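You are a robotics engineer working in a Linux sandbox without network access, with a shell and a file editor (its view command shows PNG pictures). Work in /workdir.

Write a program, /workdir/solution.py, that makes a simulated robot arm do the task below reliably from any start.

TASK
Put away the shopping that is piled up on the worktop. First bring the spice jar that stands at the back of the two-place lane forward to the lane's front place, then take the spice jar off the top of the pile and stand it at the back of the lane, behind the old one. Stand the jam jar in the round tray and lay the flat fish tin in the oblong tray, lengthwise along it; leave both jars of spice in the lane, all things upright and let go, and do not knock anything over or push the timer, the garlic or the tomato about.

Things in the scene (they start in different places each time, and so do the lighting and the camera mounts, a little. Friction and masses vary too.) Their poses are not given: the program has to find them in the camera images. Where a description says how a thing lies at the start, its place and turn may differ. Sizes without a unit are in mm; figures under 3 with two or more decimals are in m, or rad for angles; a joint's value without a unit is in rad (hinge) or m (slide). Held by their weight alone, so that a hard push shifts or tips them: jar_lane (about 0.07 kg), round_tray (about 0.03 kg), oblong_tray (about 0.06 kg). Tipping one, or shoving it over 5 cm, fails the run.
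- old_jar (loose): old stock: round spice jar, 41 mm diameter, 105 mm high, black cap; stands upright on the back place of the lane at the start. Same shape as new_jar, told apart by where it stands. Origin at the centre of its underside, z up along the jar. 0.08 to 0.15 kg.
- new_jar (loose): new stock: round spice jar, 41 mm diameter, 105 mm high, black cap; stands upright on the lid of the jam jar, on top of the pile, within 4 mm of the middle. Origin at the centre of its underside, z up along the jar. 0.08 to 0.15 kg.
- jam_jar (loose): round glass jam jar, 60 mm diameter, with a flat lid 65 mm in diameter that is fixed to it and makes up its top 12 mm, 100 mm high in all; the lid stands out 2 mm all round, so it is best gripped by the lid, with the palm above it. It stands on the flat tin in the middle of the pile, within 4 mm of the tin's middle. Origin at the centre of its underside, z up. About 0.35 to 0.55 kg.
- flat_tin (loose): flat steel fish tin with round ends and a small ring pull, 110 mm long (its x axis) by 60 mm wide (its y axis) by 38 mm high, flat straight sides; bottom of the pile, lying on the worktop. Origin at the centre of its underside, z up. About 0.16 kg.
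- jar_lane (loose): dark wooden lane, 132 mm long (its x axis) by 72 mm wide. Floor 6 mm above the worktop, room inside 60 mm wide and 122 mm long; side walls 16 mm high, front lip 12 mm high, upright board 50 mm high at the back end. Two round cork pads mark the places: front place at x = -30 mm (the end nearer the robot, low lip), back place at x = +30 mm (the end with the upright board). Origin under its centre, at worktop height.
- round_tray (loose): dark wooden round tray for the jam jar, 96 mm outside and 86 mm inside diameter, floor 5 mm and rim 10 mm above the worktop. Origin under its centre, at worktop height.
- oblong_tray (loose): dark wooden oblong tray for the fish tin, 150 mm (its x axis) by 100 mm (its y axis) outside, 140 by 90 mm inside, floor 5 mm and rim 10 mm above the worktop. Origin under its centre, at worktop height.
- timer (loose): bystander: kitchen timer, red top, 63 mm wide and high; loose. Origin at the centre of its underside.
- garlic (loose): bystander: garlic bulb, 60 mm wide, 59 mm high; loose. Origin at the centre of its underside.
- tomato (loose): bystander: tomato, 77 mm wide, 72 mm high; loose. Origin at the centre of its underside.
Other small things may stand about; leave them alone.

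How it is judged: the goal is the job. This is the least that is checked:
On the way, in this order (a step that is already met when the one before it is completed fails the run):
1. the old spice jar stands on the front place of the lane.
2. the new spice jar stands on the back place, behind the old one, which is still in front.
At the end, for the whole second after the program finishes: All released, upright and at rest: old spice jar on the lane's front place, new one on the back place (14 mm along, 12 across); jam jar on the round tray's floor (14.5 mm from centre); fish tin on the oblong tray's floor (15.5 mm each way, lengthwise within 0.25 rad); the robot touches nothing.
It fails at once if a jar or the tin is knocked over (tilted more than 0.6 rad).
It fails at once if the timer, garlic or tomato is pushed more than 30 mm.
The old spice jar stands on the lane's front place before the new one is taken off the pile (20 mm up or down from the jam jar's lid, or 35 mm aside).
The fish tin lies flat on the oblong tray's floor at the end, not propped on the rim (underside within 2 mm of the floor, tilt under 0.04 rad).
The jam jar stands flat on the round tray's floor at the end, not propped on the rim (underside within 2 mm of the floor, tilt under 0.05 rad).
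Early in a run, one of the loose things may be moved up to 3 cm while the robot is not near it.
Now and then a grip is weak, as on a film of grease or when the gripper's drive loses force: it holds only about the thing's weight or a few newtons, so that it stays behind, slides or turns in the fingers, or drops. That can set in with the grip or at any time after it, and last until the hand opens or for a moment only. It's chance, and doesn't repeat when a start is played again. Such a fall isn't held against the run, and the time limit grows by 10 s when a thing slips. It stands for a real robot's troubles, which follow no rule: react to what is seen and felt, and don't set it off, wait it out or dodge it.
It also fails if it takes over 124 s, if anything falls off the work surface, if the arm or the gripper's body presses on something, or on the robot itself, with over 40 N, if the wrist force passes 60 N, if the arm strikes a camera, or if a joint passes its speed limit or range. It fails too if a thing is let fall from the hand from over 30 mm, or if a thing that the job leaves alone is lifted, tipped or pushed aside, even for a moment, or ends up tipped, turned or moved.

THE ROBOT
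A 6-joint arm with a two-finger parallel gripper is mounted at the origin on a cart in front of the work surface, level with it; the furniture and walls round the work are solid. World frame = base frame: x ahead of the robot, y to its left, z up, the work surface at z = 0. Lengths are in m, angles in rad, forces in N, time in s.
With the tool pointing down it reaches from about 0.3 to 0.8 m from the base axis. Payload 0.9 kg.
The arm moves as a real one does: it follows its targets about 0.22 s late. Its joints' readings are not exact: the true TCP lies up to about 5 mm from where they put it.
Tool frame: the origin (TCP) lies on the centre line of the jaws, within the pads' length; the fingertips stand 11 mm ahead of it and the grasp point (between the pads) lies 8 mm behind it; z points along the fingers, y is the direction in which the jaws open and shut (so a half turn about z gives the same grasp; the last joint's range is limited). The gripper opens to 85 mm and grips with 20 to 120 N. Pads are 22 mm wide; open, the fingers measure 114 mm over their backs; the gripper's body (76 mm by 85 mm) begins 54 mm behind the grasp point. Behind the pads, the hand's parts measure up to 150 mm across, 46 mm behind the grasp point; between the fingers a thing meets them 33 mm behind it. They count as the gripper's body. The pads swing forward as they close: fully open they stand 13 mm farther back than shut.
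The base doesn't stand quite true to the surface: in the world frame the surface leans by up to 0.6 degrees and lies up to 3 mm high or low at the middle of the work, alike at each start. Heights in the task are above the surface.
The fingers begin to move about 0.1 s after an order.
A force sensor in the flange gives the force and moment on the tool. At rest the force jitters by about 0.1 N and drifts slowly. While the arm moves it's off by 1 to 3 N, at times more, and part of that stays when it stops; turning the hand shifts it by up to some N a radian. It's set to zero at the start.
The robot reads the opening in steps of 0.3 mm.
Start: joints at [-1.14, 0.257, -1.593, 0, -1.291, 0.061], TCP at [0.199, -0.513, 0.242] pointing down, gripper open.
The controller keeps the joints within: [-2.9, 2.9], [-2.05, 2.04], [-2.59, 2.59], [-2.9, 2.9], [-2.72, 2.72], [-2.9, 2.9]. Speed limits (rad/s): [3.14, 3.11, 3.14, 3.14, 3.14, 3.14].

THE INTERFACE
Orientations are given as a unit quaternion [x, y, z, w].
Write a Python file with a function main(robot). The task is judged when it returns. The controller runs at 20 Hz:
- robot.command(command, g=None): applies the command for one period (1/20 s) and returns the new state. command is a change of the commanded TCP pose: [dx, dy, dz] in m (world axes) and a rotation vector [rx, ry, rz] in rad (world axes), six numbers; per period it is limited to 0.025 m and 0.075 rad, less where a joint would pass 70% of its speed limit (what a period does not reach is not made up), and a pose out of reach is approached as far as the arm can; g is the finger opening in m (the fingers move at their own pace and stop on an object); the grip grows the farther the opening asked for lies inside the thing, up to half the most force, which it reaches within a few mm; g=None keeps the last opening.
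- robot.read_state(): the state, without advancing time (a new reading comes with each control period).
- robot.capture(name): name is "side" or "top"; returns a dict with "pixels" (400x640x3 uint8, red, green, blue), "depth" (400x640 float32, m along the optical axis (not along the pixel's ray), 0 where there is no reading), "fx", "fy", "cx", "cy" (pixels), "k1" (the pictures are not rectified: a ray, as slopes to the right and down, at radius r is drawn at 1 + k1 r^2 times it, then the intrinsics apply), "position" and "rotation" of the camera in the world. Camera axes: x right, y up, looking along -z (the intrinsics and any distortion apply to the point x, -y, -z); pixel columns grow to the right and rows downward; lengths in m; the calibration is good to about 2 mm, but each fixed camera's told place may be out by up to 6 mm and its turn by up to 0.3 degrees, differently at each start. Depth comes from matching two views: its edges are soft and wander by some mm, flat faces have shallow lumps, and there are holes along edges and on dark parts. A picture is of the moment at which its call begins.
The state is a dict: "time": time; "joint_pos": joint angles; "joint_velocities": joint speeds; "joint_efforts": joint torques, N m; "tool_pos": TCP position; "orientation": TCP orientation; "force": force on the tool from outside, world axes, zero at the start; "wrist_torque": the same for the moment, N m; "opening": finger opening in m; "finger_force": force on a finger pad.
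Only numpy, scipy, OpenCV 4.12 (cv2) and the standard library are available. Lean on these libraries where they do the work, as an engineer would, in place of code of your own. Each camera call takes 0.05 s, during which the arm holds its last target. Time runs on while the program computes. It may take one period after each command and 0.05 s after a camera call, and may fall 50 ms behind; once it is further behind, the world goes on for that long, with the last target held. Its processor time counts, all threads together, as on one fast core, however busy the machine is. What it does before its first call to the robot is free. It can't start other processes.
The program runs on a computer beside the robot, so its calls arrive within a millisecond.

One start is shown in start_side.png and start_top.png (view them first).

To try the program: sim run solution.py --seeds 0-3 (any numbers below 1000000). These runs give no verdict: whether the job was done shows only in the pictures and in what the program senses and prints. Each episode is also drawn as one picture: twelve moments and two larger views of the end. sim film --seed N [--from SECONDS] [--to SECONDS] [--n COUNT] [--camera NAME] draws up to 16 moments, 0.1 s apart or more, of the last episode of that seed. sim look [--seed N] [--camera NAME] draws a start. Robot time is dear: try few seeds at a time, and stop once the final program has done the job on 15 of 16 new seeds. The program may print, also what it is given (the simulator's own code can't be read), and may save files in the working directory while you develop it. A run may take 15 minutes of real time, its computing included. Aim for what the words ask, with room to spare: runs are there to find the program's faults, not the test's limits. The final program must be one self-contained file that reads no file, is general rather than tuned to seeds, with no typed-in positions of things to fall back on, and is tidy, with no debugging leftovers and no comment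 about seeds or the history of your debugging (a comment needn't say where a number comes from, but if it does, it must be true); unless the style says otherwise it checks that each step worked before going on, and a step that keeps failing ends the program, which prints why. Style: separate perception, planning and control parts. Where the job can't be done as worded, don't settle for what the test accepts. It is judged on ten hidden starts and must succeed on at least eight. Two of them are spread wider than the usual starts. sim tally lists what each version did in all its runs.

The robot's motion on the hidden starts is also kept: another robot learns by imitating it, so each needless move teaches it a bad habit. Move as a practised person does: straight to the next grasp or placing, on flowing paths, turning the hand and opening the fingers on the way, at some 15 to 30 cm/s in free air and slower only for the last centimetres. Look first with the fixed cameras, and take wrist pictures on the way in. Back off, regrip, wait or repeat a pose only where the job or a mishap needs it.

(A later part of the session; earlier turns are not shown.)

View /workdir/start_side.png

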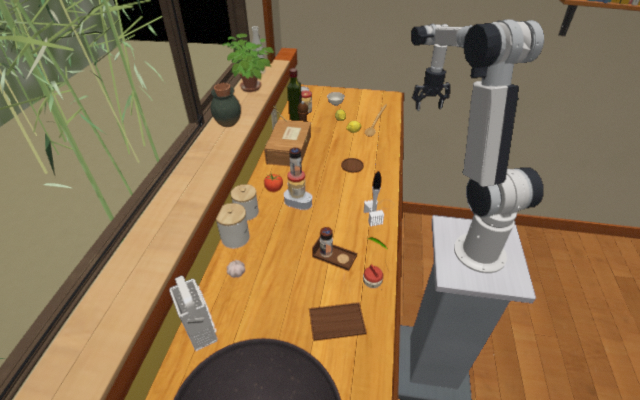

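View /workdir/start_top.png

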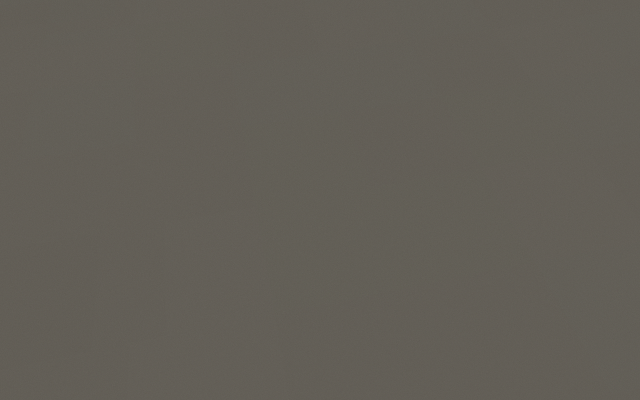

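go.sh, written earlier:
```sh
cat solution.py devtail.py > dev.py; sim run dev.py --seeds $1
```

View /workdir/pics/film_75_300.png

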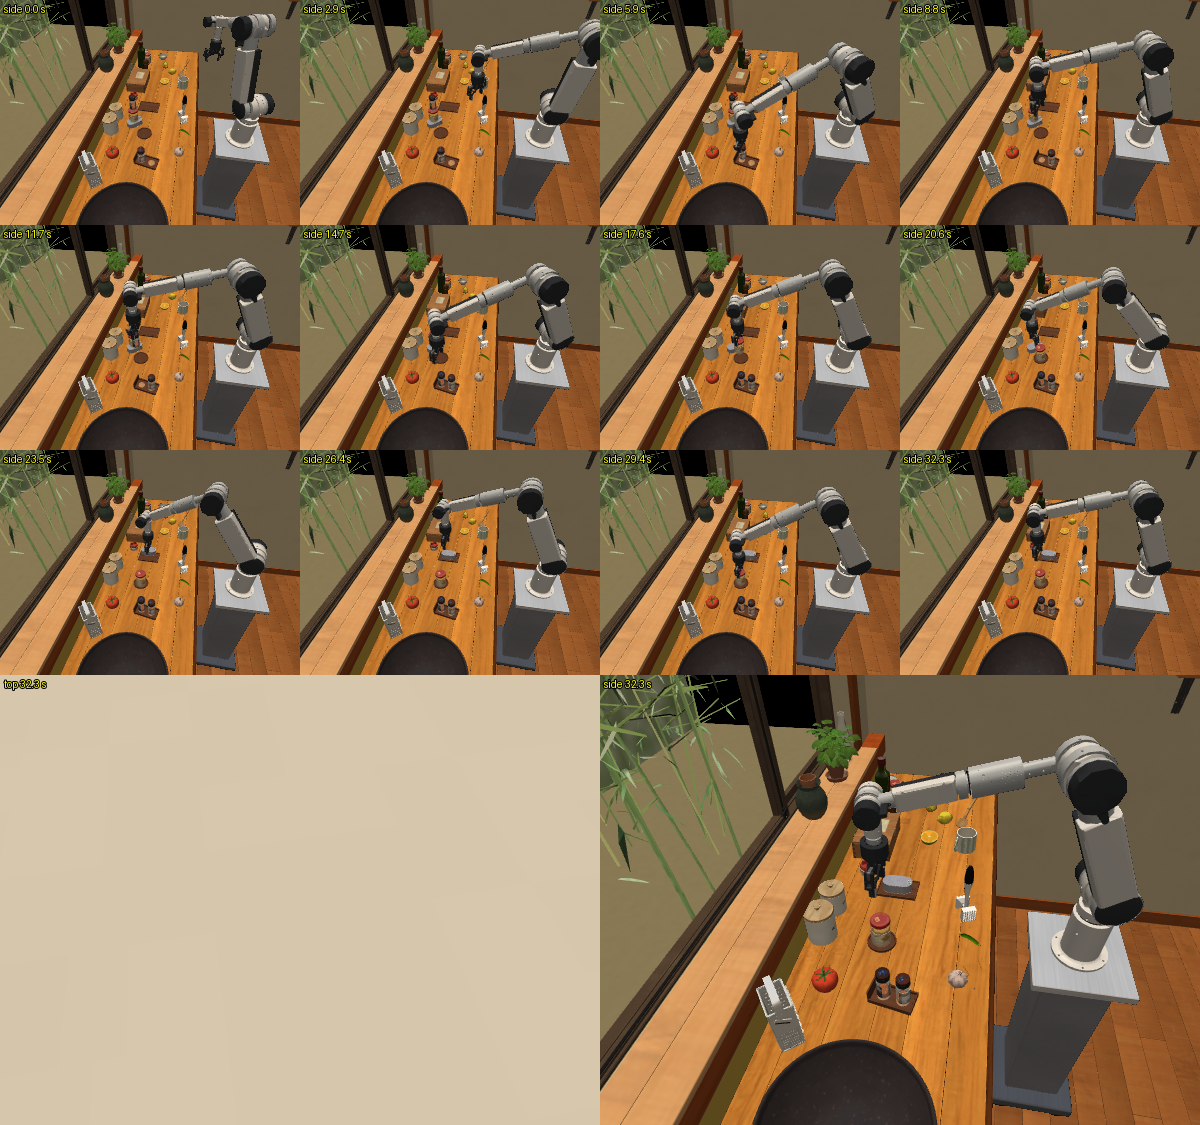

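```bash
cd /workdir; sed -n 316,600p solution.py
```

```bash
cd /workdir; cat go.sh devtail.py; sim film --seed 300 --from 17 --to 32 --n 16
```

```text
    best_score, best = -np.inf, body
    for yaw in yaws:
        outline = trace(picture.camera, replace(body, yaw=yaw), covers)
        scores = edge_strength(picture, outline, shifts).sum(0)
        if scores.max() > best_score:
            best_score, best = scores.max(), replace(body, position=body.position + moves[scores.argmax()], yaw=yaw)
    return best


def refine(picture, body, covers, directions):
    """Robust sub-pixel fit of a body's outline: a shift along two directions and, unless round or the hand, a turn."""
    camera = picture.camera
    outline = trace(camera, body, covers)
    if len(outline.uv) < 8:
        return replace(body, support=0.0)
    is_hand = body.shape is HAND
    visible = True if is_hand else ~picture.hidden(outline.uv, outline.points)
    pull = outline.normals @ camera.pixel_motion(outline.points.mean(0))
    arms = outline.points - body.position
    lever = 0.05                                      # turns are solved for as arcs at this radius
    turning = (pull * np.cross(UP, arms)).sum(1) / lever * (not is_hand and not body.shape.round)
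    jacobian = np.c_[pull @ directions.T, turning]
    total = np.zeros(3)
    for _ in range(5):
        outline.uv = camera.project(arms @ turn(total[2] / lever).T + body.position + total[:2] @ directions)
        offsets, weights = edge_offsets(picture, outline)
        change = np.zeros(3)
        for _ in range(2):
            robust = visible * weights / (1 + ((offsets - jacobian @ change) / 0.7) ** 2)
            damped = jacobian.T @ (jacobian * robust[:, None]) + 2e4 * np.eye(3)
            change = np.linalg.solve(damped, jacobian.T @ (robust * offsets))
        total += change
    whole = len(trace(camera, body).uv) if covers else len(outline.uv)
    return Body(body.shape, body.position + total[:2] @ directions, body.yaw + total[2] / lever, robust.sum() / whole)


def locate(picture, body, covers=(), reach=0.040, swing=0.0):
    """Find a body again near where it was, at the same height; `swing` is the turn to allow for."""
    level = np.eye(3)[:2]
    yaws = body.yaw + np.linspace(-swing, swing, 2 * round(swing / 0.12) + 1)
    return refine(picture, search(picture, body, covers, level, reach, yaws), covers, level)


def depth_votes(picture, body, moves=np.zeros((1, 3))):
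    """For each trial move, the shares of a jar's near side, or the tin's top, that the depth confirms and refutes."""
    shape, camera = body.shape, picture.camera
    if shape.round:
        facing = np.arctan2(*(camera.position - body.position)[1::-1])
        skin = [body.position + turn(facing + a) @ (shape.width / 2 - 0.001, 0, z)
                for a in (-0.35, 0, 0.35) for z in np.linspace(0.2, 0.9, 9) * shape.height]
    else:
        skin = [body.point(x * shape.length, y * shape.width, shape.height)
                for x in np.linspace(-0.36, 0.36, 7) for y in (-0.2, 0, 0.2)]
    skin = np.array(skin) + moves[:, None]
    depth = cv2.remap(picture.depth, camera.project(skin).astype(np.float32), None, cv2.INTER_NEAREST)
    beyond = np.where(depth > 0, depth - camera.depth_of(skin), -1.0)
    confirmed = (beyond > -0.013) & (beyond < 0.024)  # soft edges make narrow things read too far
    return confirmed.mean(1), (~confirmed & (beyond > -0.030)).mean(1)


def is_solid(picture, body):
    return depth_votes(picture, body)[0][0] > 0.55


def locate_solid(picture, body, covers=(), reach=0.040, swing=0.0):
    """Like `locate`, for a jar or the tin: first roughly by depth, which dark backgrounds do not mislead."""
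    steps = np.arange(-reach, reach + 1e-6, 0.004)
    moves = np.array([(x, y, 0) for x in steps for y in steps])
    score = np.subtract(*depth_votes(picture, body, moves))
    rough = replace(body, position=body.position + moves[score > score.max() - 0.1].mean(0))
    return locate(picture, rough, covers, 0.010 if body.shape.round else 0.020, swing)


def find_holders(picture, pile):
    """The lane and both trays: plans matched against a bird's-eye map of dark wood, then outlines fitted."""
    camera, cell = picture.camera, 0.005
    x, y = np.meshgrid(np.arange(*WORK_X, cell), np.arange(*WORK_Y, cell))
    ground = np.dstack([x, y, np.full_like(x, 0.007)])
    uv = camera.project(ground)
    height = sample(picture.height, uv)
    past_edge = ndimage.binary_dilation(ndimage.binary_opening(height < -0.04), iterations=4)
    wood = sample(picture.classes["dark"], uv) * ((height < 0.03) & ~past_edge)
    bare = np.maximum((1 - sample(picture.classes["other"], uv)) * (height < 0.03), past_edge)
    tall = camera.points(picture.depth)[(picture.height > 0.04) & (picture.height < 0.3) & ~picture.smeared()]
    edges = [np.r_[axis, axis[-1] + cell] - cell / 2 for axis in (y[:, 0], x[0])]
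    taken = (np.histogram2d(tall[:, 1], tall[:, 0], edges)[0] > 0).astype(np.float32)
    grid = np.mgrid[-22:23, -22:23][::-1].transpose(1, 2, 0) * cell

    def match(shape, yaw):
        local = grid @ turn(yaw)[:2, :2]
        gap = (np.linalg.norm(local, axis=2) - shape.width / 2 if shape.round
               else (abs(local) - (shape.length / 2, shape.width / 2)).max(2))
        inside, around = gap < 0, (gap > 0.004) & (gap < 0.016)
        empty = inside
        if shape is LANE:                             # cork pads are not dark; a jar stands in the back half
            empty = inside & (local[..., 0] < -0.005)
            inside = inside & (np.linalg.norm(abs(local) - (LANE_PLACE, 0), axis=2) > 0.022)
        return sum(cv2.filter2D(layer, -1, kernel, borderType=cv2.BORDER_CONSTANT)
                   for layer, kernel in ((wood, inside - 1.5 * around), (bare, -2.0 * inside), (taken, -2.0 * empty)))

    def fit(guess):
        jar = [Body(SPICE_JAR, guess.point(LANE_PLACE, 0, LANE_FLOOR))] if guess.shape is LANE else []
        covers = jar + [body for body in pile if stands_before(camera, body, guess)]
        return locate(picture, guess, covers, 0.025, 0.0 if guess.shape.round else 0.24)

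    def candidates(shape):
        yaws = [0.0] if shape.round else np.linspace(-np.pi / 2, np.pi / 2, 18, endpoint=False)
        scores = np.array([match(shape, yaw) for yaw in yaws]) * in_work_area(ground)
        best, which = scores.max(0), scores.argmax(0)
        peaks = np.argwhere((best == ndimage.maximum_filter(best, 15)) & (best > 10))
        peaks = sorted(map(tuple, peaks), key=lambda p: -best[p])[:5]
        fits = [fit(Body(shape, ground[p] * (1, 1, 0), yaws[which[p]])) for p in peaks]
        return [(best[p] + 400 * body.support, body) for p, body in zip(peaks, fits) if body.support > 0.12]

    def apart(choice):
        return all(np.linalg.norm(a.position - b.position) > 0.08 for (_, a), (_, b) in itertools.combinations(choice, 2))

    choices = list(filter(apart, itertools.product(*map(candidates, (LANE, ROUND_TRAY, OBLONG_TRAY)))))
    if not choices:
        raise Failure("the lane and the two trays are not all in view")
    return [body for _, body in max(choices, key=lambda choice: sum(score for score, _ in choice))]


def find_standing(picture, shape, base):
    """Places where a thing of this shape stands at height `base`, the best fit first."""
    top = base + shape.height
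    colour = picture.classes[shape.parts[0].colour] > 0.5
    points = picture.camera.points(picture.depth)
    mask = colour & (abs(picture.height - top + 0.008) < 0.022) & in_work_area(points)
    count, labels = cv2.connectedComponents(cv2.dilate(mask.astype(np.uint8), np.ones((5, 5))))
    found = []
    for label in range(1, count):
        blob = points[mask & (labels == label)]
        if len(blob) >= 8 and blob[:, :2].std(0).max() < 0.6 * shape.length:
            guess = Body(shape, np.r_[np.median(blob[:, :2], 0), base])
            found.append(locate_solid(picture, guess, reach=0.024) if shape.round
                         else locate(picture, guess, swing=np.pi / 2))
    return sorted((body for body in found if depth_votes(picture, body)[0][0] > 0.3), key=lambda body: -body.support)


def survey(picture):
    """All the things of the job, by name, from a picture of the untouched scene."""
    jars = find_standing(picture, JAM_JAR, TIN.height)
    if not jars or jars[0].support < 0.2:
        raise Failure("the pile is not in view")
    new_jar = locate(picture, Body(SPICE_JAR, jars[0].point(z=JAM_JAR.height)), reach=0.007)
    jam_jar = locate(picture, jars[0], [new_jar], reach=0.007)
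    tin = locate(picture, Body(TIN, jam_jar.position * (1, 1, 0)), [new_jar, jam_jar], reach=0.009, swing=np.pi / 2)
    pile = [new_jar, jam_jar, tin]
    lane, round_tray, oblong_tray = find_holders(picture, pile)
    on_its_place = Body(SPICE_JAR, lane.point(LANE_PLACE, 0, LANE_FLOOR))
    covers = [body for body in pile if stands_before(picture.camera, body, on_its_place)]
    old_jar = locate(picture, on_its_place, covers, reach=0.007)
    return {"old_jar": old_jar if old_jar.support > 0.12 else on_its_place, "new_jar": new_jar, "jam_jar": jam_jar,
            "tin": tin, "lane": lane, "round_tray": round_tray, "oblong_tray": oblong_tray}


class HandEye:
    """Maps the worktop frame to the arm's own coordinates, learnt from sightings of the hand.

    A linear Gaussian model of: the camera's error in place and turn, its depth scale, the worktop's height
    and lean, the arm's error (an offset that varies linearly over the worktop) and a bias of the hand's depth.
    """
    PRIOR = np.r_[[0.004] * 3, [0.003] * 3, 0.005, 0.002, [0.006] * 2, [0.0018] * 3, [0.004] * 9, 0.002]

    def __init__(self, camera):
        self.camera = camera
        self.information, self.evidence = np.diag(self.PRIOR ** -2.0), np.zeros(len(self.PRIOR))
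        for x, y in itertools.product((-0.15, 0.15), (-0.3, 0.3)):
            point = camera.middle + (x, y, 0)
            row = self._basis(point)[2]
            row[7:10], row[10:] = (-1, -x, -y), 0
            self._learn(row, -self._as_told(point)[2], 0.0015)

    def _as_told(self, point):
        return point + self.camera.told_height * UP - np.cross(self.camera.tilt, point - self.camera.middle)

    def _basis(self, point):
        sight = point - self.camera.position
        return np.c_[np.eye(3), np.cross(np.eye(3), sight).T, sight, np.zeros((3, 3)),
                     np.eye(3), np.kron(np.eye(3), point - self.camera.middle), np.zeros(3)]

    def _learn(self, row, value, sigma):
        self.information += np.outer(row, row) / sigma ** 2
        self.evidence += row * value / sigma ** 2
        self.errors = np.linalg.solve(self.information, self.evidence)

    def to_arm(self, point):
        return self._as_told(point) + self._basis(point) @ self.errors

    def to_worktop(self, point):
        return 2 * point - self.to_arm(point)

    def sight_hand(self, picture, pose):
        """Fit the open hand's outline and the depth of its coupling, and learn from where they are."""
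        camera, tcp, yaw = self.camera, pose[:3], pose[3]
        expected = Body(HAND, self.to_worktop(tcp), yaw)
        ray = expected.point(z=0.08) - camera.position
        ray /= np.linalg.norm(ray)
        across = np.linalg.svd(ray[None])[2][1:]
        hand = refine(picture, search(picture, expected, (), across, 0.022, [yaw]), (), across)
        if hand.support < 0.3:
            return
        basis, miss = self._basis(hand.position), tcp - self._as_told(hand.position)
        for direction in across:
            self._learn(direction @ basis, direction @ miss, 0.001)
        facing = np.arctan2(-ray[1], -ray[0]) + np.linspace(-0.6, 0.6, 9)
        skin = hand.position + [(COUPLING_RADIUS * np.cos(a), COUPLING_RADIUS * np.sin(a), z)
                                for a in facing for z in np.linspace(*COUPLING_HEIGHTS, 5)]
        depth = cv2.remap(picture.depth, camera.project(skin)[None].astype(np.float32), None, cv2.INTER_NEAREST)[0]
        farther = ((depth - camera.depth_of(skin)) / (ray @ camera.axes[:, 2]))[depth > 0]
        if len(farther) > 20 and abs(np.median(farther)) < 0.02:
            row = ray @ basis
            row[-1] = 1
            self._learn(row, ray @ miss - np.median(farther), 0.005)


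class Scene:
    """What is known about the worktop: the things of the job, the clutter, and the hand-eye map."""

    def __init__(self, frames, pose):
        still = merge(frames)
        self.camera = Camera(frames[0], still)
        picture = Picture(self.camera, still)
        self.things = survey(picture)
        self.in_hand = None
        self.hand_eye = HandEye(self.camera)
        self.hand_eye.sight_hand(picture, pose)
        self.clutter = self._find_clutter(picture, Body(HAND, self.hand_eye.to_worktop(pose[:3]), pose[3]))

    def _find_clutter(self, picture, hand):
        """The highest point per square centimetre of everything on the worktop that is not part of the job."""
        nearest = cv2.erode(picture.nearest, np.ones((7, 3)))             # holes belong to the nearer side
        points = self.camera.points(np.where(picture.depth > 0, picture.depth, nearest))[~picture.smeared()]
        points = points[(points[:, 2] > 0.022) & (points[:, 2] < 0.40)]
        points = points[(points[:, 0] > WORK_X[0] + 0.03) & (points[:, 0] < 1.0) & (abs(points[:, 1]) < 0.75)]
        for body in (hand, *self.things.values()):
            points = points[~self._belongs_to(body, points)]
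        points = points[cKDTree(points).query_ball_point(points, 0.012, return_length=True) >= 7]     # no strays
        points = points[np.argsort(-points[:, 2])]
        return points[np.unique(np.floor(points[:, :2] / 0.01) @ (1000, 1), return_index=True)[1]].astype(float)

    def _belongs_to(self, body, points):
        """Which points lie on a body, or on the smear that its soft depth edges leave behind it."""
        vertices = np.vstack([part.vertices for part in body.shape.parts]) @ turn(body.yaw).T + body.position
        sides = ConvexHull(self.camera.project(vertices)).equations
        within = (self.camera.project(points) @ sides[:, :2].T + sides[:, 2]).max(1) < 4
        beside = np.linalg.norm(points[:, :2] - body.position[:2], axis=1) < body.shape.width / 2 + 0.015
        return beside | within & (self.camera.depth_of(points) > self.camera.depth_of(vertices).min() - 0.02)

    def obstacles(self, without=None):
        """Points on the clutter and on the tops of the job's things."""
        tops = [part.vertices @ turn(body.yaw).T + body.position
                for name, body in self.things.items() if name != without for part in body.shape.parts]
        return np.vstack([self.clutter, *tops])

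    def _covers(self, body):
        return [other for name, other in self.things.items()
                if name not in HOLDERS and name != self.in_hand and stands_before(self.camera, other, body)]

    def track_holder(self, picture, name):
        """Follow a tray or the lane, which may have been shifted; a much poorer view changes nothing."""
        old = self.things[name]
        covers = self._covers(old)
        near = locate(picture, old, covers, reach=0.008)
        if near.support < 0.92 * old.support:
            far = locate(picture, old, covers, swing=0.0 if old.shape.round else 0.24)
            if far.support > max(0.22, near.support + 0.08):
                self.things[name] = far
                return
        if near.support > 0.75 * old.support:
            self.things[name] = replace(near, support=max(near.support, 0.93 * old.support))

    def track_thing(self, picture, name):
        """Follow a jar or the tin. Returns "seen", "hidden" or "gone"."""
        old = self.things[name]
        covers = self._covers(old)
        swing = 0.0 if old.shape.round else 0.36 if old.support > 0.35 else np.pi / 2
        near = locate(picture, old, covers, 0.008, swing)
        confirmed, refuted = np.ravel(depth_votes(picture, near))
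        solid = confirmed > 0.25 and refuted < 0.65
        if solid and near.support > max(0.3, 0.75 * old.support):
            self.things[name] = replace(near, support=max(near.support, 0.93 * old.support))
            return "seen"
        far = locate_solid(picture, old, covers, 0.036, swing)
```

```text
cat solution.py devtail.py > dev.py; sim run dev.py --seeds $1

import pickle as _pk, time as _tm
_main=main
class _Rec:
    def __init__(s,r): s.r=r;s.log=[];s.caps=[];s.ev=[];s.st=r.read_state()
    def read_state(s): s.st=s.r.read_state();return s.st
    def command(s,c,g=None): s.st=s.r.command(c,g);s.log.append((np.array(c),g,s.st));return s.st
    def capture(s,n): c=s.r.capture(n);s.caps.append((s.st,c));return c
def main(robot):
    rec=_Rec(robot);J=[]
    def ev(*a): rec.ev.append(('%.2f'%rec.st['time'],)+a)
    def say(*a): print('%.2f'%rec.st['time'],*a)
    mm=lambda v:np.round(np.array(v)*1e3,1).tolist()
    i0=Job.__init__
    def init(s,r): J.append(s);i0(s,r)
    Job.__init__=init
    def wrapt(t0):
      def track(s,p,n):
        o=s.things[n];r=t0(s,p,n);b=s.things[n];ev('track',n,r,mm(b.position-o.position),round(float(b.support),2))
        if np.linalg.norm(b.position-o.position)>.005 or r=='gone': say('MOVED',n,r,mm(b.position-o.position),round(float(b.support),2))
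        return r
      return track
    Scene.track_thing=wrapt(Scene.track_thing);Scene.track_holder=wrapt(Scene.track_holder)
    l0=HandEye._learn
    def learn(s,row,v,sig):
        if hasattr(s,'errors'): ev('learn',sig,mm(v-row@s.errors))
        l0(s,row,v,sig)
    HandEye._learn=learn
    g0=Arm.grip
    def grip(s,w):
        r=g0(s,w);say('grip',r,mm(s.state['opening']),round(s.state['finger_force']),'F',np.round(s.state['force'],1),'err',mm(s.pose()[:3]-s.target[:3]));return r
    Arm.grip=grip
    r0=Arm.release
    def rel(s,w):
        p=J[0].hand_eye.to_worktop(s.pose()[:3]);rec.rel.append(p);say('release at',mm(p),'Fz',np.round([f[2] for f in s.forces[-5:]],1));return r0(s,w)
    rec.rel=[];Arm.release=rel
    try: _main(rec)
    finally:
        if J and hasattr(J[0],'scene'):
            j=J[0];pic=Picture(j.scene.camera,rec.capture('side'));out=[]
            for t in TRANSFERS:
                b=j.things[t.thing];h=j.things[t.holder]
                out.append('%s %s s%.2f'%(t.thing+'?'*(t.thing in j.unchecked),mm((b.position-h.point(*t.place))@turn(h.yaw))[:2],b.support)+(' yaw %.2f'%wrap(b.yaw-h.yaw,np.pi) if t.thing=='tin' else ''))
            say('END',' | '.join(out));print('scale %.4f z0 %.1f bias %.1f'%(j.hand_eye.errors[6],1e3*j.hand_eye.errors[7],1e3*j.hand_eye.errors[-1]))
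        ff=[(s['time'],s['finger_force']) for c,g,s in rec.log]
        low=[round(b[2]['time'],2) for a,b in zip(rec.log,rec.log[6:]) if a[1]==b[1] and b[2]['opening']>b[1]+.004 and b[2]['finger_force']<45 and a[2]['finger_force']>0]
        if low: print('LOW FORCE',low[0],low[-1],len(low),round(min(s['finger_force'] for c,g,s in rec.log if round(s['time'],2) in low),1))
        f='d/run_%.4f.pkl'%rec.caps[0][1]['position'][0];print(f);_pk.dump((rec.log,[],rec.ev),open(f,'wb'))
        for k in range(0,len(rec.caps),25): _pk.dump(rec.caps[k:k+25],open(f[:-4]+'_c%d.pkl'%(k//25),'wb'))
picture: /workdir/pics/part_2_300.png
```

View /workdir/pics/part_2_300.png

```bash
cd /workdir; sed -n 600,800p solution.py; bash go.sh 300
```

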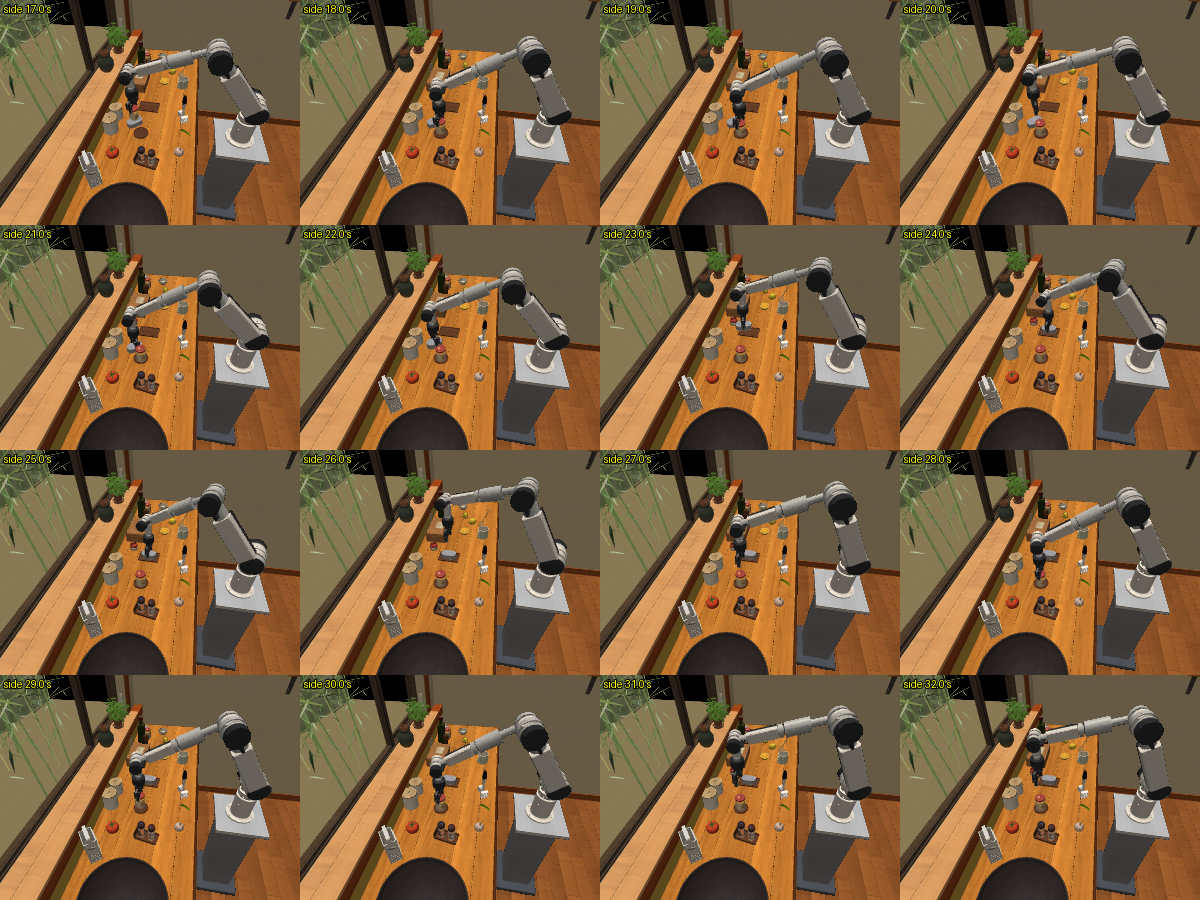

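```text
        far = locate_solid(picture, old, covers, 0.036, swing)
        needed = max(0.4 if solid else 0.3, near.support + 0.1)
        if far.support > needed and is_solid(picture, far) and not self._is_twin(name, far):
            self.things[name] = far
            return "seen"
        if (solid and near.support > 0.15) or (near.support > max(0.12, 0.8 * old.support) and refuted < 0.3):
            return "seen"
        return "gone" if near.support < 0.35 and refuted > 0.65 else "hidden"

    def _is_twin(self, name, body):
        return any(other.shape is body.shape and np.linalg.norm(other.position - body.position) < 0.03
                   for other_name, other in self.things.items() if other_name != name)

    def level_at(self, position):
        """The height of the worktop, or of a holder's floor, at a place."""
        for name, floor in HOLDERS.items():
            holder = self.things[name]
            along, across, _ = abs((position - holder.position) @ turn(holder.yaw))
            if along < holder.shape.length / 2 and across < holder.shape.width / 2:
                return floor
        return 0.0

    def find_again(self, picture, name, lost_at):
        """Search for a lost thing standing upright: where it last stood, then round about where it was lost."""
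        if self.track_thing(picture, name) == "seen":
            return True
        for body in find_standing(picture, self.things[name].shape, 0.003):
            position = np.r_[body.position[:2], self.level_at(body.position)]
            body = locate(picture, replace(body, position=position), reach=0.008)
            near = np.linalg.norm(body.position[:2] - lost_at[:2]) < 0.2
            if near and body.support > 0.33 and is_solid(picture, body) and not self._is_twin(name, body):
                self.things[name] = body
                return True
        return False


# ======================================================================================
# PLANNING: poses are (x, y, z, yaw) of the TCP, the tool pointing straight down
# ======================================================================================

PERIOD = 0.05
CRUISE, LANDING_SPEED = 0.27, 0.012               # m/s
TURN_ARM = 0.22               # m of path that a radian of turn counts for
SIDE_MARGIN, TOP_MARGIN = 0.035, 0.032
FULL_OPENING = 0.085
FINGERTIP = 0.011             # below the TCP
WRIST_RANGE = 2.6             # of the hand's yaw about the arm's bearing


def hand_room(obstacles, pose, opening):
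    """The gap between the obstacles and the hand coming straight down to a pose; negative if they overlap."""
    local = (obstacles - pose[:3]) @ turn(pose[3])
    boxes = ((0.012, opening / 2 + 0.015, -FINGERTIP),                # half sizes and lowest height of: fingers,
             (0.016, max(0.070, opening / 2 + 0.0325), 0.038),        # knuckles,
             (0.038, 0.043, 0.060))                                   # body
    return min(np.c_[abs(local[:, :2]) - (dx, dy), low - local[:, 2]].max(1).min(initial=1.0) for dx, dy, low in boxes)


def choose_stance(obstacles, position, yaws, preferred, width, slack=0.0):
    """Yaw, opening and sideways shift (up to `slack`) that leave the hand room, nearest the natural ones; or None."""
    near = obstacles[np.linalg.norm(obstacles[:, :2] - position[:2], axis=1) < 0.12]
    bearing = np.arctan2(position[1], position[0])
    openings = {FULL_OPENING, width + 0.014}

    def room(yaw, opening, shift):
        return hand_room(near, np.r_[position + shift, yaw], opening)

    def merit(stance):
        yaw, opening, shift = stance
        gap = room(*stance)
        safety = 2 * min(gap, 0.005) + min(gap, 0.012) + 0.25 * min(gap, 0.025)
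        return safety - 0.006 * abs(yaw - preferred) + 0.15 * opening - 0.3 * np.linalg.norm(shift)

    best = max(((yaw, opening, turn(yaw)[:, 1] * side) for yaw in yaws if abs(yaw - bearing) < WRIST_RANGE
                for opening in openings for side in {0.0, -slack, slack}), key=merit)
    return best if room(*best) > -0.010 else None     # obstacles are seen somewhat larger than they are


def plan_route(obstacles, start, goal, lift, drop, load=(0.0, 0.0)):
    """Waypoints up, over the obstacles on the straight line, and down; `load` is (radius, reach below the TCP).

    A fifth column runs from 0 to 1 along the crossing: the share of a later change of goal that applies there.
    """
    shares = np.linspace(0, 1, 21)
    line = start + shares[:, None] * (goal - start)
    distance = np.linalg.norm(line[:, None, :2] - obstacles[:, :2], axis=2) - SIDE_MARGIN
    heights = np.zeros(len(shares))
    for radius, below in (load, (0.057, FINGERTIP), (0.075, -0.035)):
        heights = np.maximum(heights, np.where(distance < radius, obstacles[:, 2], 0).max(1) + below + TOP_MARGIN)
    heights[0], heights[-1] = max(heights[0], start[2] + lift), max(heights[-1], goal[2] + drop)
    corners = np.sort(ConvexHull(np.r_[np.c_[shares, heights], [(0, -1), (1, -1)]]).vertices)[:-2]
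    line[:, 2] = heights
    return np.vstack([np.r_[start, 0], np.c_[line, shares][corners], np.r_[goal, 1]])


def straight_route(start, goal):
    return np.array([np.r_[start, 0], np.r_[goal, 1]])


def hop_route(start, goal, lift):
    """Waypoints for a short low hop, in the form of `plan_route`."""
    up = np.array([0, 0, lift, 0])
    return np.array([np.r_[start, 0], np.r_[start + up, 0], np.r_[goal + up, 1], np.r_[goal, 1]])


def time_route(route, first_speed, last_speed, creep=0.0):
    """One sample of a route per period, with its corners rounded; the last `creep` metres go at `last_speed`."""
    run = np.r_[0, np.linalg.norm(np.diff(route[:, :4], axis=0) * (1, 1, 1, TURN_ARM), axis=1).cumsum() + 1e-9]
    along = np.linspace(0, run[-1], 400)
    to_creep = np.maximum(run[-1] - creep - along, 0)
    speed = np.minimum(CRUISE, np.minimum(first_speed + 5 * along, last_speed + 3.5 * to_creep))
    times = np.r_[0, (np.diff(along) / speed[1:]).cumsum()]
    ticks = np.interp(np.arange(-4, times[-1] / PERIOD + 5) * PERIOD, times, along)
    samples = np.column_stack([np.interp(ticks, run, column) for column in route.T])
    return ndimage.convolve1d(samples, np.array([1, 2, 3, 3, 3, 2, 1]) / 15, axis=0, mode="nearest")[1:-1]


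# ======================================================================================
# CONTROL
# ======================================================================================

PICTURE_NEXT = "picture next"


class Arm:
    """Follows timed paths and works the gripper, keeping track of the pose last commanded."""

    def __init__(self, robot):
        self.robot = robot
        self.state = robot.read_state()
        self.target = self.pose()
        self.target_rotation = Rotation.from_quat(self.state["orientation"])
        self.opening = FULL_OPENING
        self.forces = [self.state["force"]] * 10

    def pose(self):
        x_axis = Rotation.from_quat(self.state["orientation"]).as_matrix()[:, 0]
        return np.r_[self.state["tool_pos"], np.arctan2(x_axis[1], x_axis[0])]

    def capture(self):
        """A frame of the side camera and the pose at that moment."""
        self.state = self.robot.read_state()
        return self.robot.capture("side"), self.pose()

    def step(self, pose=None):
        """One control period towards a pose, or holding the last one."""
        pose = self.target if pose is None else pose
        move = pose[:3] - self.target[:3]
        move *= min(1, 0.024 / (np.linalg.norm(move) + 1e-9))
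        spin = (Rotation.from_euler("xz", (np.pi, pose[3])) * self.target_rotation.inv()).as_rotvec()
        spin *= min(1, 0.073 / (np.linalg.norm(spin) + 1e-9))
        self.state = self.robot.command(np.r_[move, spin], self.opening)
        self.target = np.r_[self.target[:3] + move, pose[3]]
        self.target_rotation = Rotation.from_rotvec(spin) * self.target_rotation
        self.forces = self.forces[1:] + [self.state["force"]]

    def wait(self, done, seconds):
        for _ in range(round(seconds / PERIOD)):
            if done():
                return True
            self.step()
        return done()

    def push(self):
        """The rise in upward force on the tool over the last moments."""
        return (self.forces[-1] - np.median(self.forces[:-3], 0))[2]

    def jolt(self):
        """The size of a sudden new force on the tool; zero when a force has just gone away."""
        before = np.median(self.forces[:-3], 0)
        return np.linalg.norm(self.forces[-1] - before) * (np.linalg.norm(self.forces[-1]) > np.linalg.norm(before))

    def arrive(self, within):
        return self.wait(lambda: np.linalg.norm(self.pose()[:3] - self.target[:3]) < within, 1.5)

    def follow(self, path, goal=None, stop=lambda: None, chores=()):
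        """Run along a path, bending it to wherever `goal()` has moved; ends early with a reason from `stop()`.

        One of the chores is done each period. A chore that yields PICTURE_NEXT announces a picture, during
        which the target is held, so that target is set half a period ahead to keep the speed even.
        """
        chores = iter(chores)
        planned = goal() if goal else None
        bend, index = np.zeros(4), 0.0
        while True:
            skipped = 1.0 if next(chores, None) == PICTURE_NEXT else 0.0
            wanted = goal() - planned if goal else bend
            pending = np.linalg.norm((wanted - bend) * (1, 1, 1, 0.05))
            if index >= len(path) - 1 and pending < 0.0005:
                return None
            bend = bend + (wanted - bend) * min(0.4, 0.005 / (pending + 1e-9))
            closing_in = pending > 0.006 and path[int(index), 4] > 0.95
            index += 0.4 if closing_in else 1.0
            here = np.array([np.interp(index + skipped / 2, np.arange(len(path)), column) for column in path.T])
            index = min(index + skipped, len(path) - 1)
            self.step(here[:4] + here[4] * bend)
            if reason := stop():
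                return reason

    def probe(self, depth, stop):
        """Creep straight down until `stop()` gives a reason, which is returned."""
seed 300: ran (38.1 s, 0.4 s of it while the program computed)
  peaks (forces smoothed over 0.04 s; joint_speed as a share of its limit): {'wrist_N': 23.16, 'joint_speed': 0.39}
  printed:
    5.30 grip True 39.1 63 F [ 1.9  0.9 17.2] err [0.7, -0.1, 1.3]
    7.30 release at [518.0, 278.2, 94.2] Fz [-0.9 -1.6 -1.8 10.4 11.4]
    10.45 grip True 39.1 65 F [-1.4  0.1 21.2] err [0.4, -0.2, 1.2]
    11.15 release at [685.6, -13.8, 226.2] Fz [-0.5 -0.5 -0.8 -0.3 -0.5]
    new_jar: the grip went weak
    12.20 grip True 39.1 65 F [-2.4  0.3 20.5] err [0.4, -0.5, 1.1]
    17.65 release at [576.5, 267.9, 91.3] Fz [2.3 2.2 2.3 3.3 2.8]
    19.15 MOVED round_tray None [23.3, 0.4, 0.0] 0.8
    20.45 grip True 62.7 66 F [-1.2 -0.3 22.3] err [0.8, -0.2, 1.7]
    22.65 release at [626.3, 64.9, 88.8] Fz [-3.2 -3.3 -2.9  1.9  7.4]
    tin: something was in the way
    27.10 grip True 59.1 68 F [-0.4  2.  21.1] err [0.9, -0.4, 1.8]
    30.20 release at [621.7, -199.4, 24.5] Fz [-1.2 -0.5 -0.6  7.2 11.4]
    31.40 MOVED jam_jar seen [-5.4, 8.3, 0.0] 0.84
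    33.75 grip True 62.7 65 F [-2.6  1.1 24.1] err [0.8, -0.3, 1.7]
    35.50 release at [626.9, 63.3, 88.9] Fz [-2.3 -1.3 -2.4  7.1  7. ]
    Put away: old_jar (0 mm off centre), new_jar (1 mm off centre), jam_jar (2 mm off centre), tin (2 mm off centre)
    36.70 END old_jar [-0.1, 0.3] s0.78 | new_jar [-1.0, 1.4] s0.66 | jam_jar [1.8, -0.2] s0.83 | tin [0.1, 1.9] s0.76 yaw 0.03
    scale 0.0015 z0 -0.6 bias 0.5
    LOW FORCE 10.7 17.65 88 5.3
    d/run_0.3928.pkl
seed 300 drawn, picture: /workdir/pics/film_76_300.png
1 run
```

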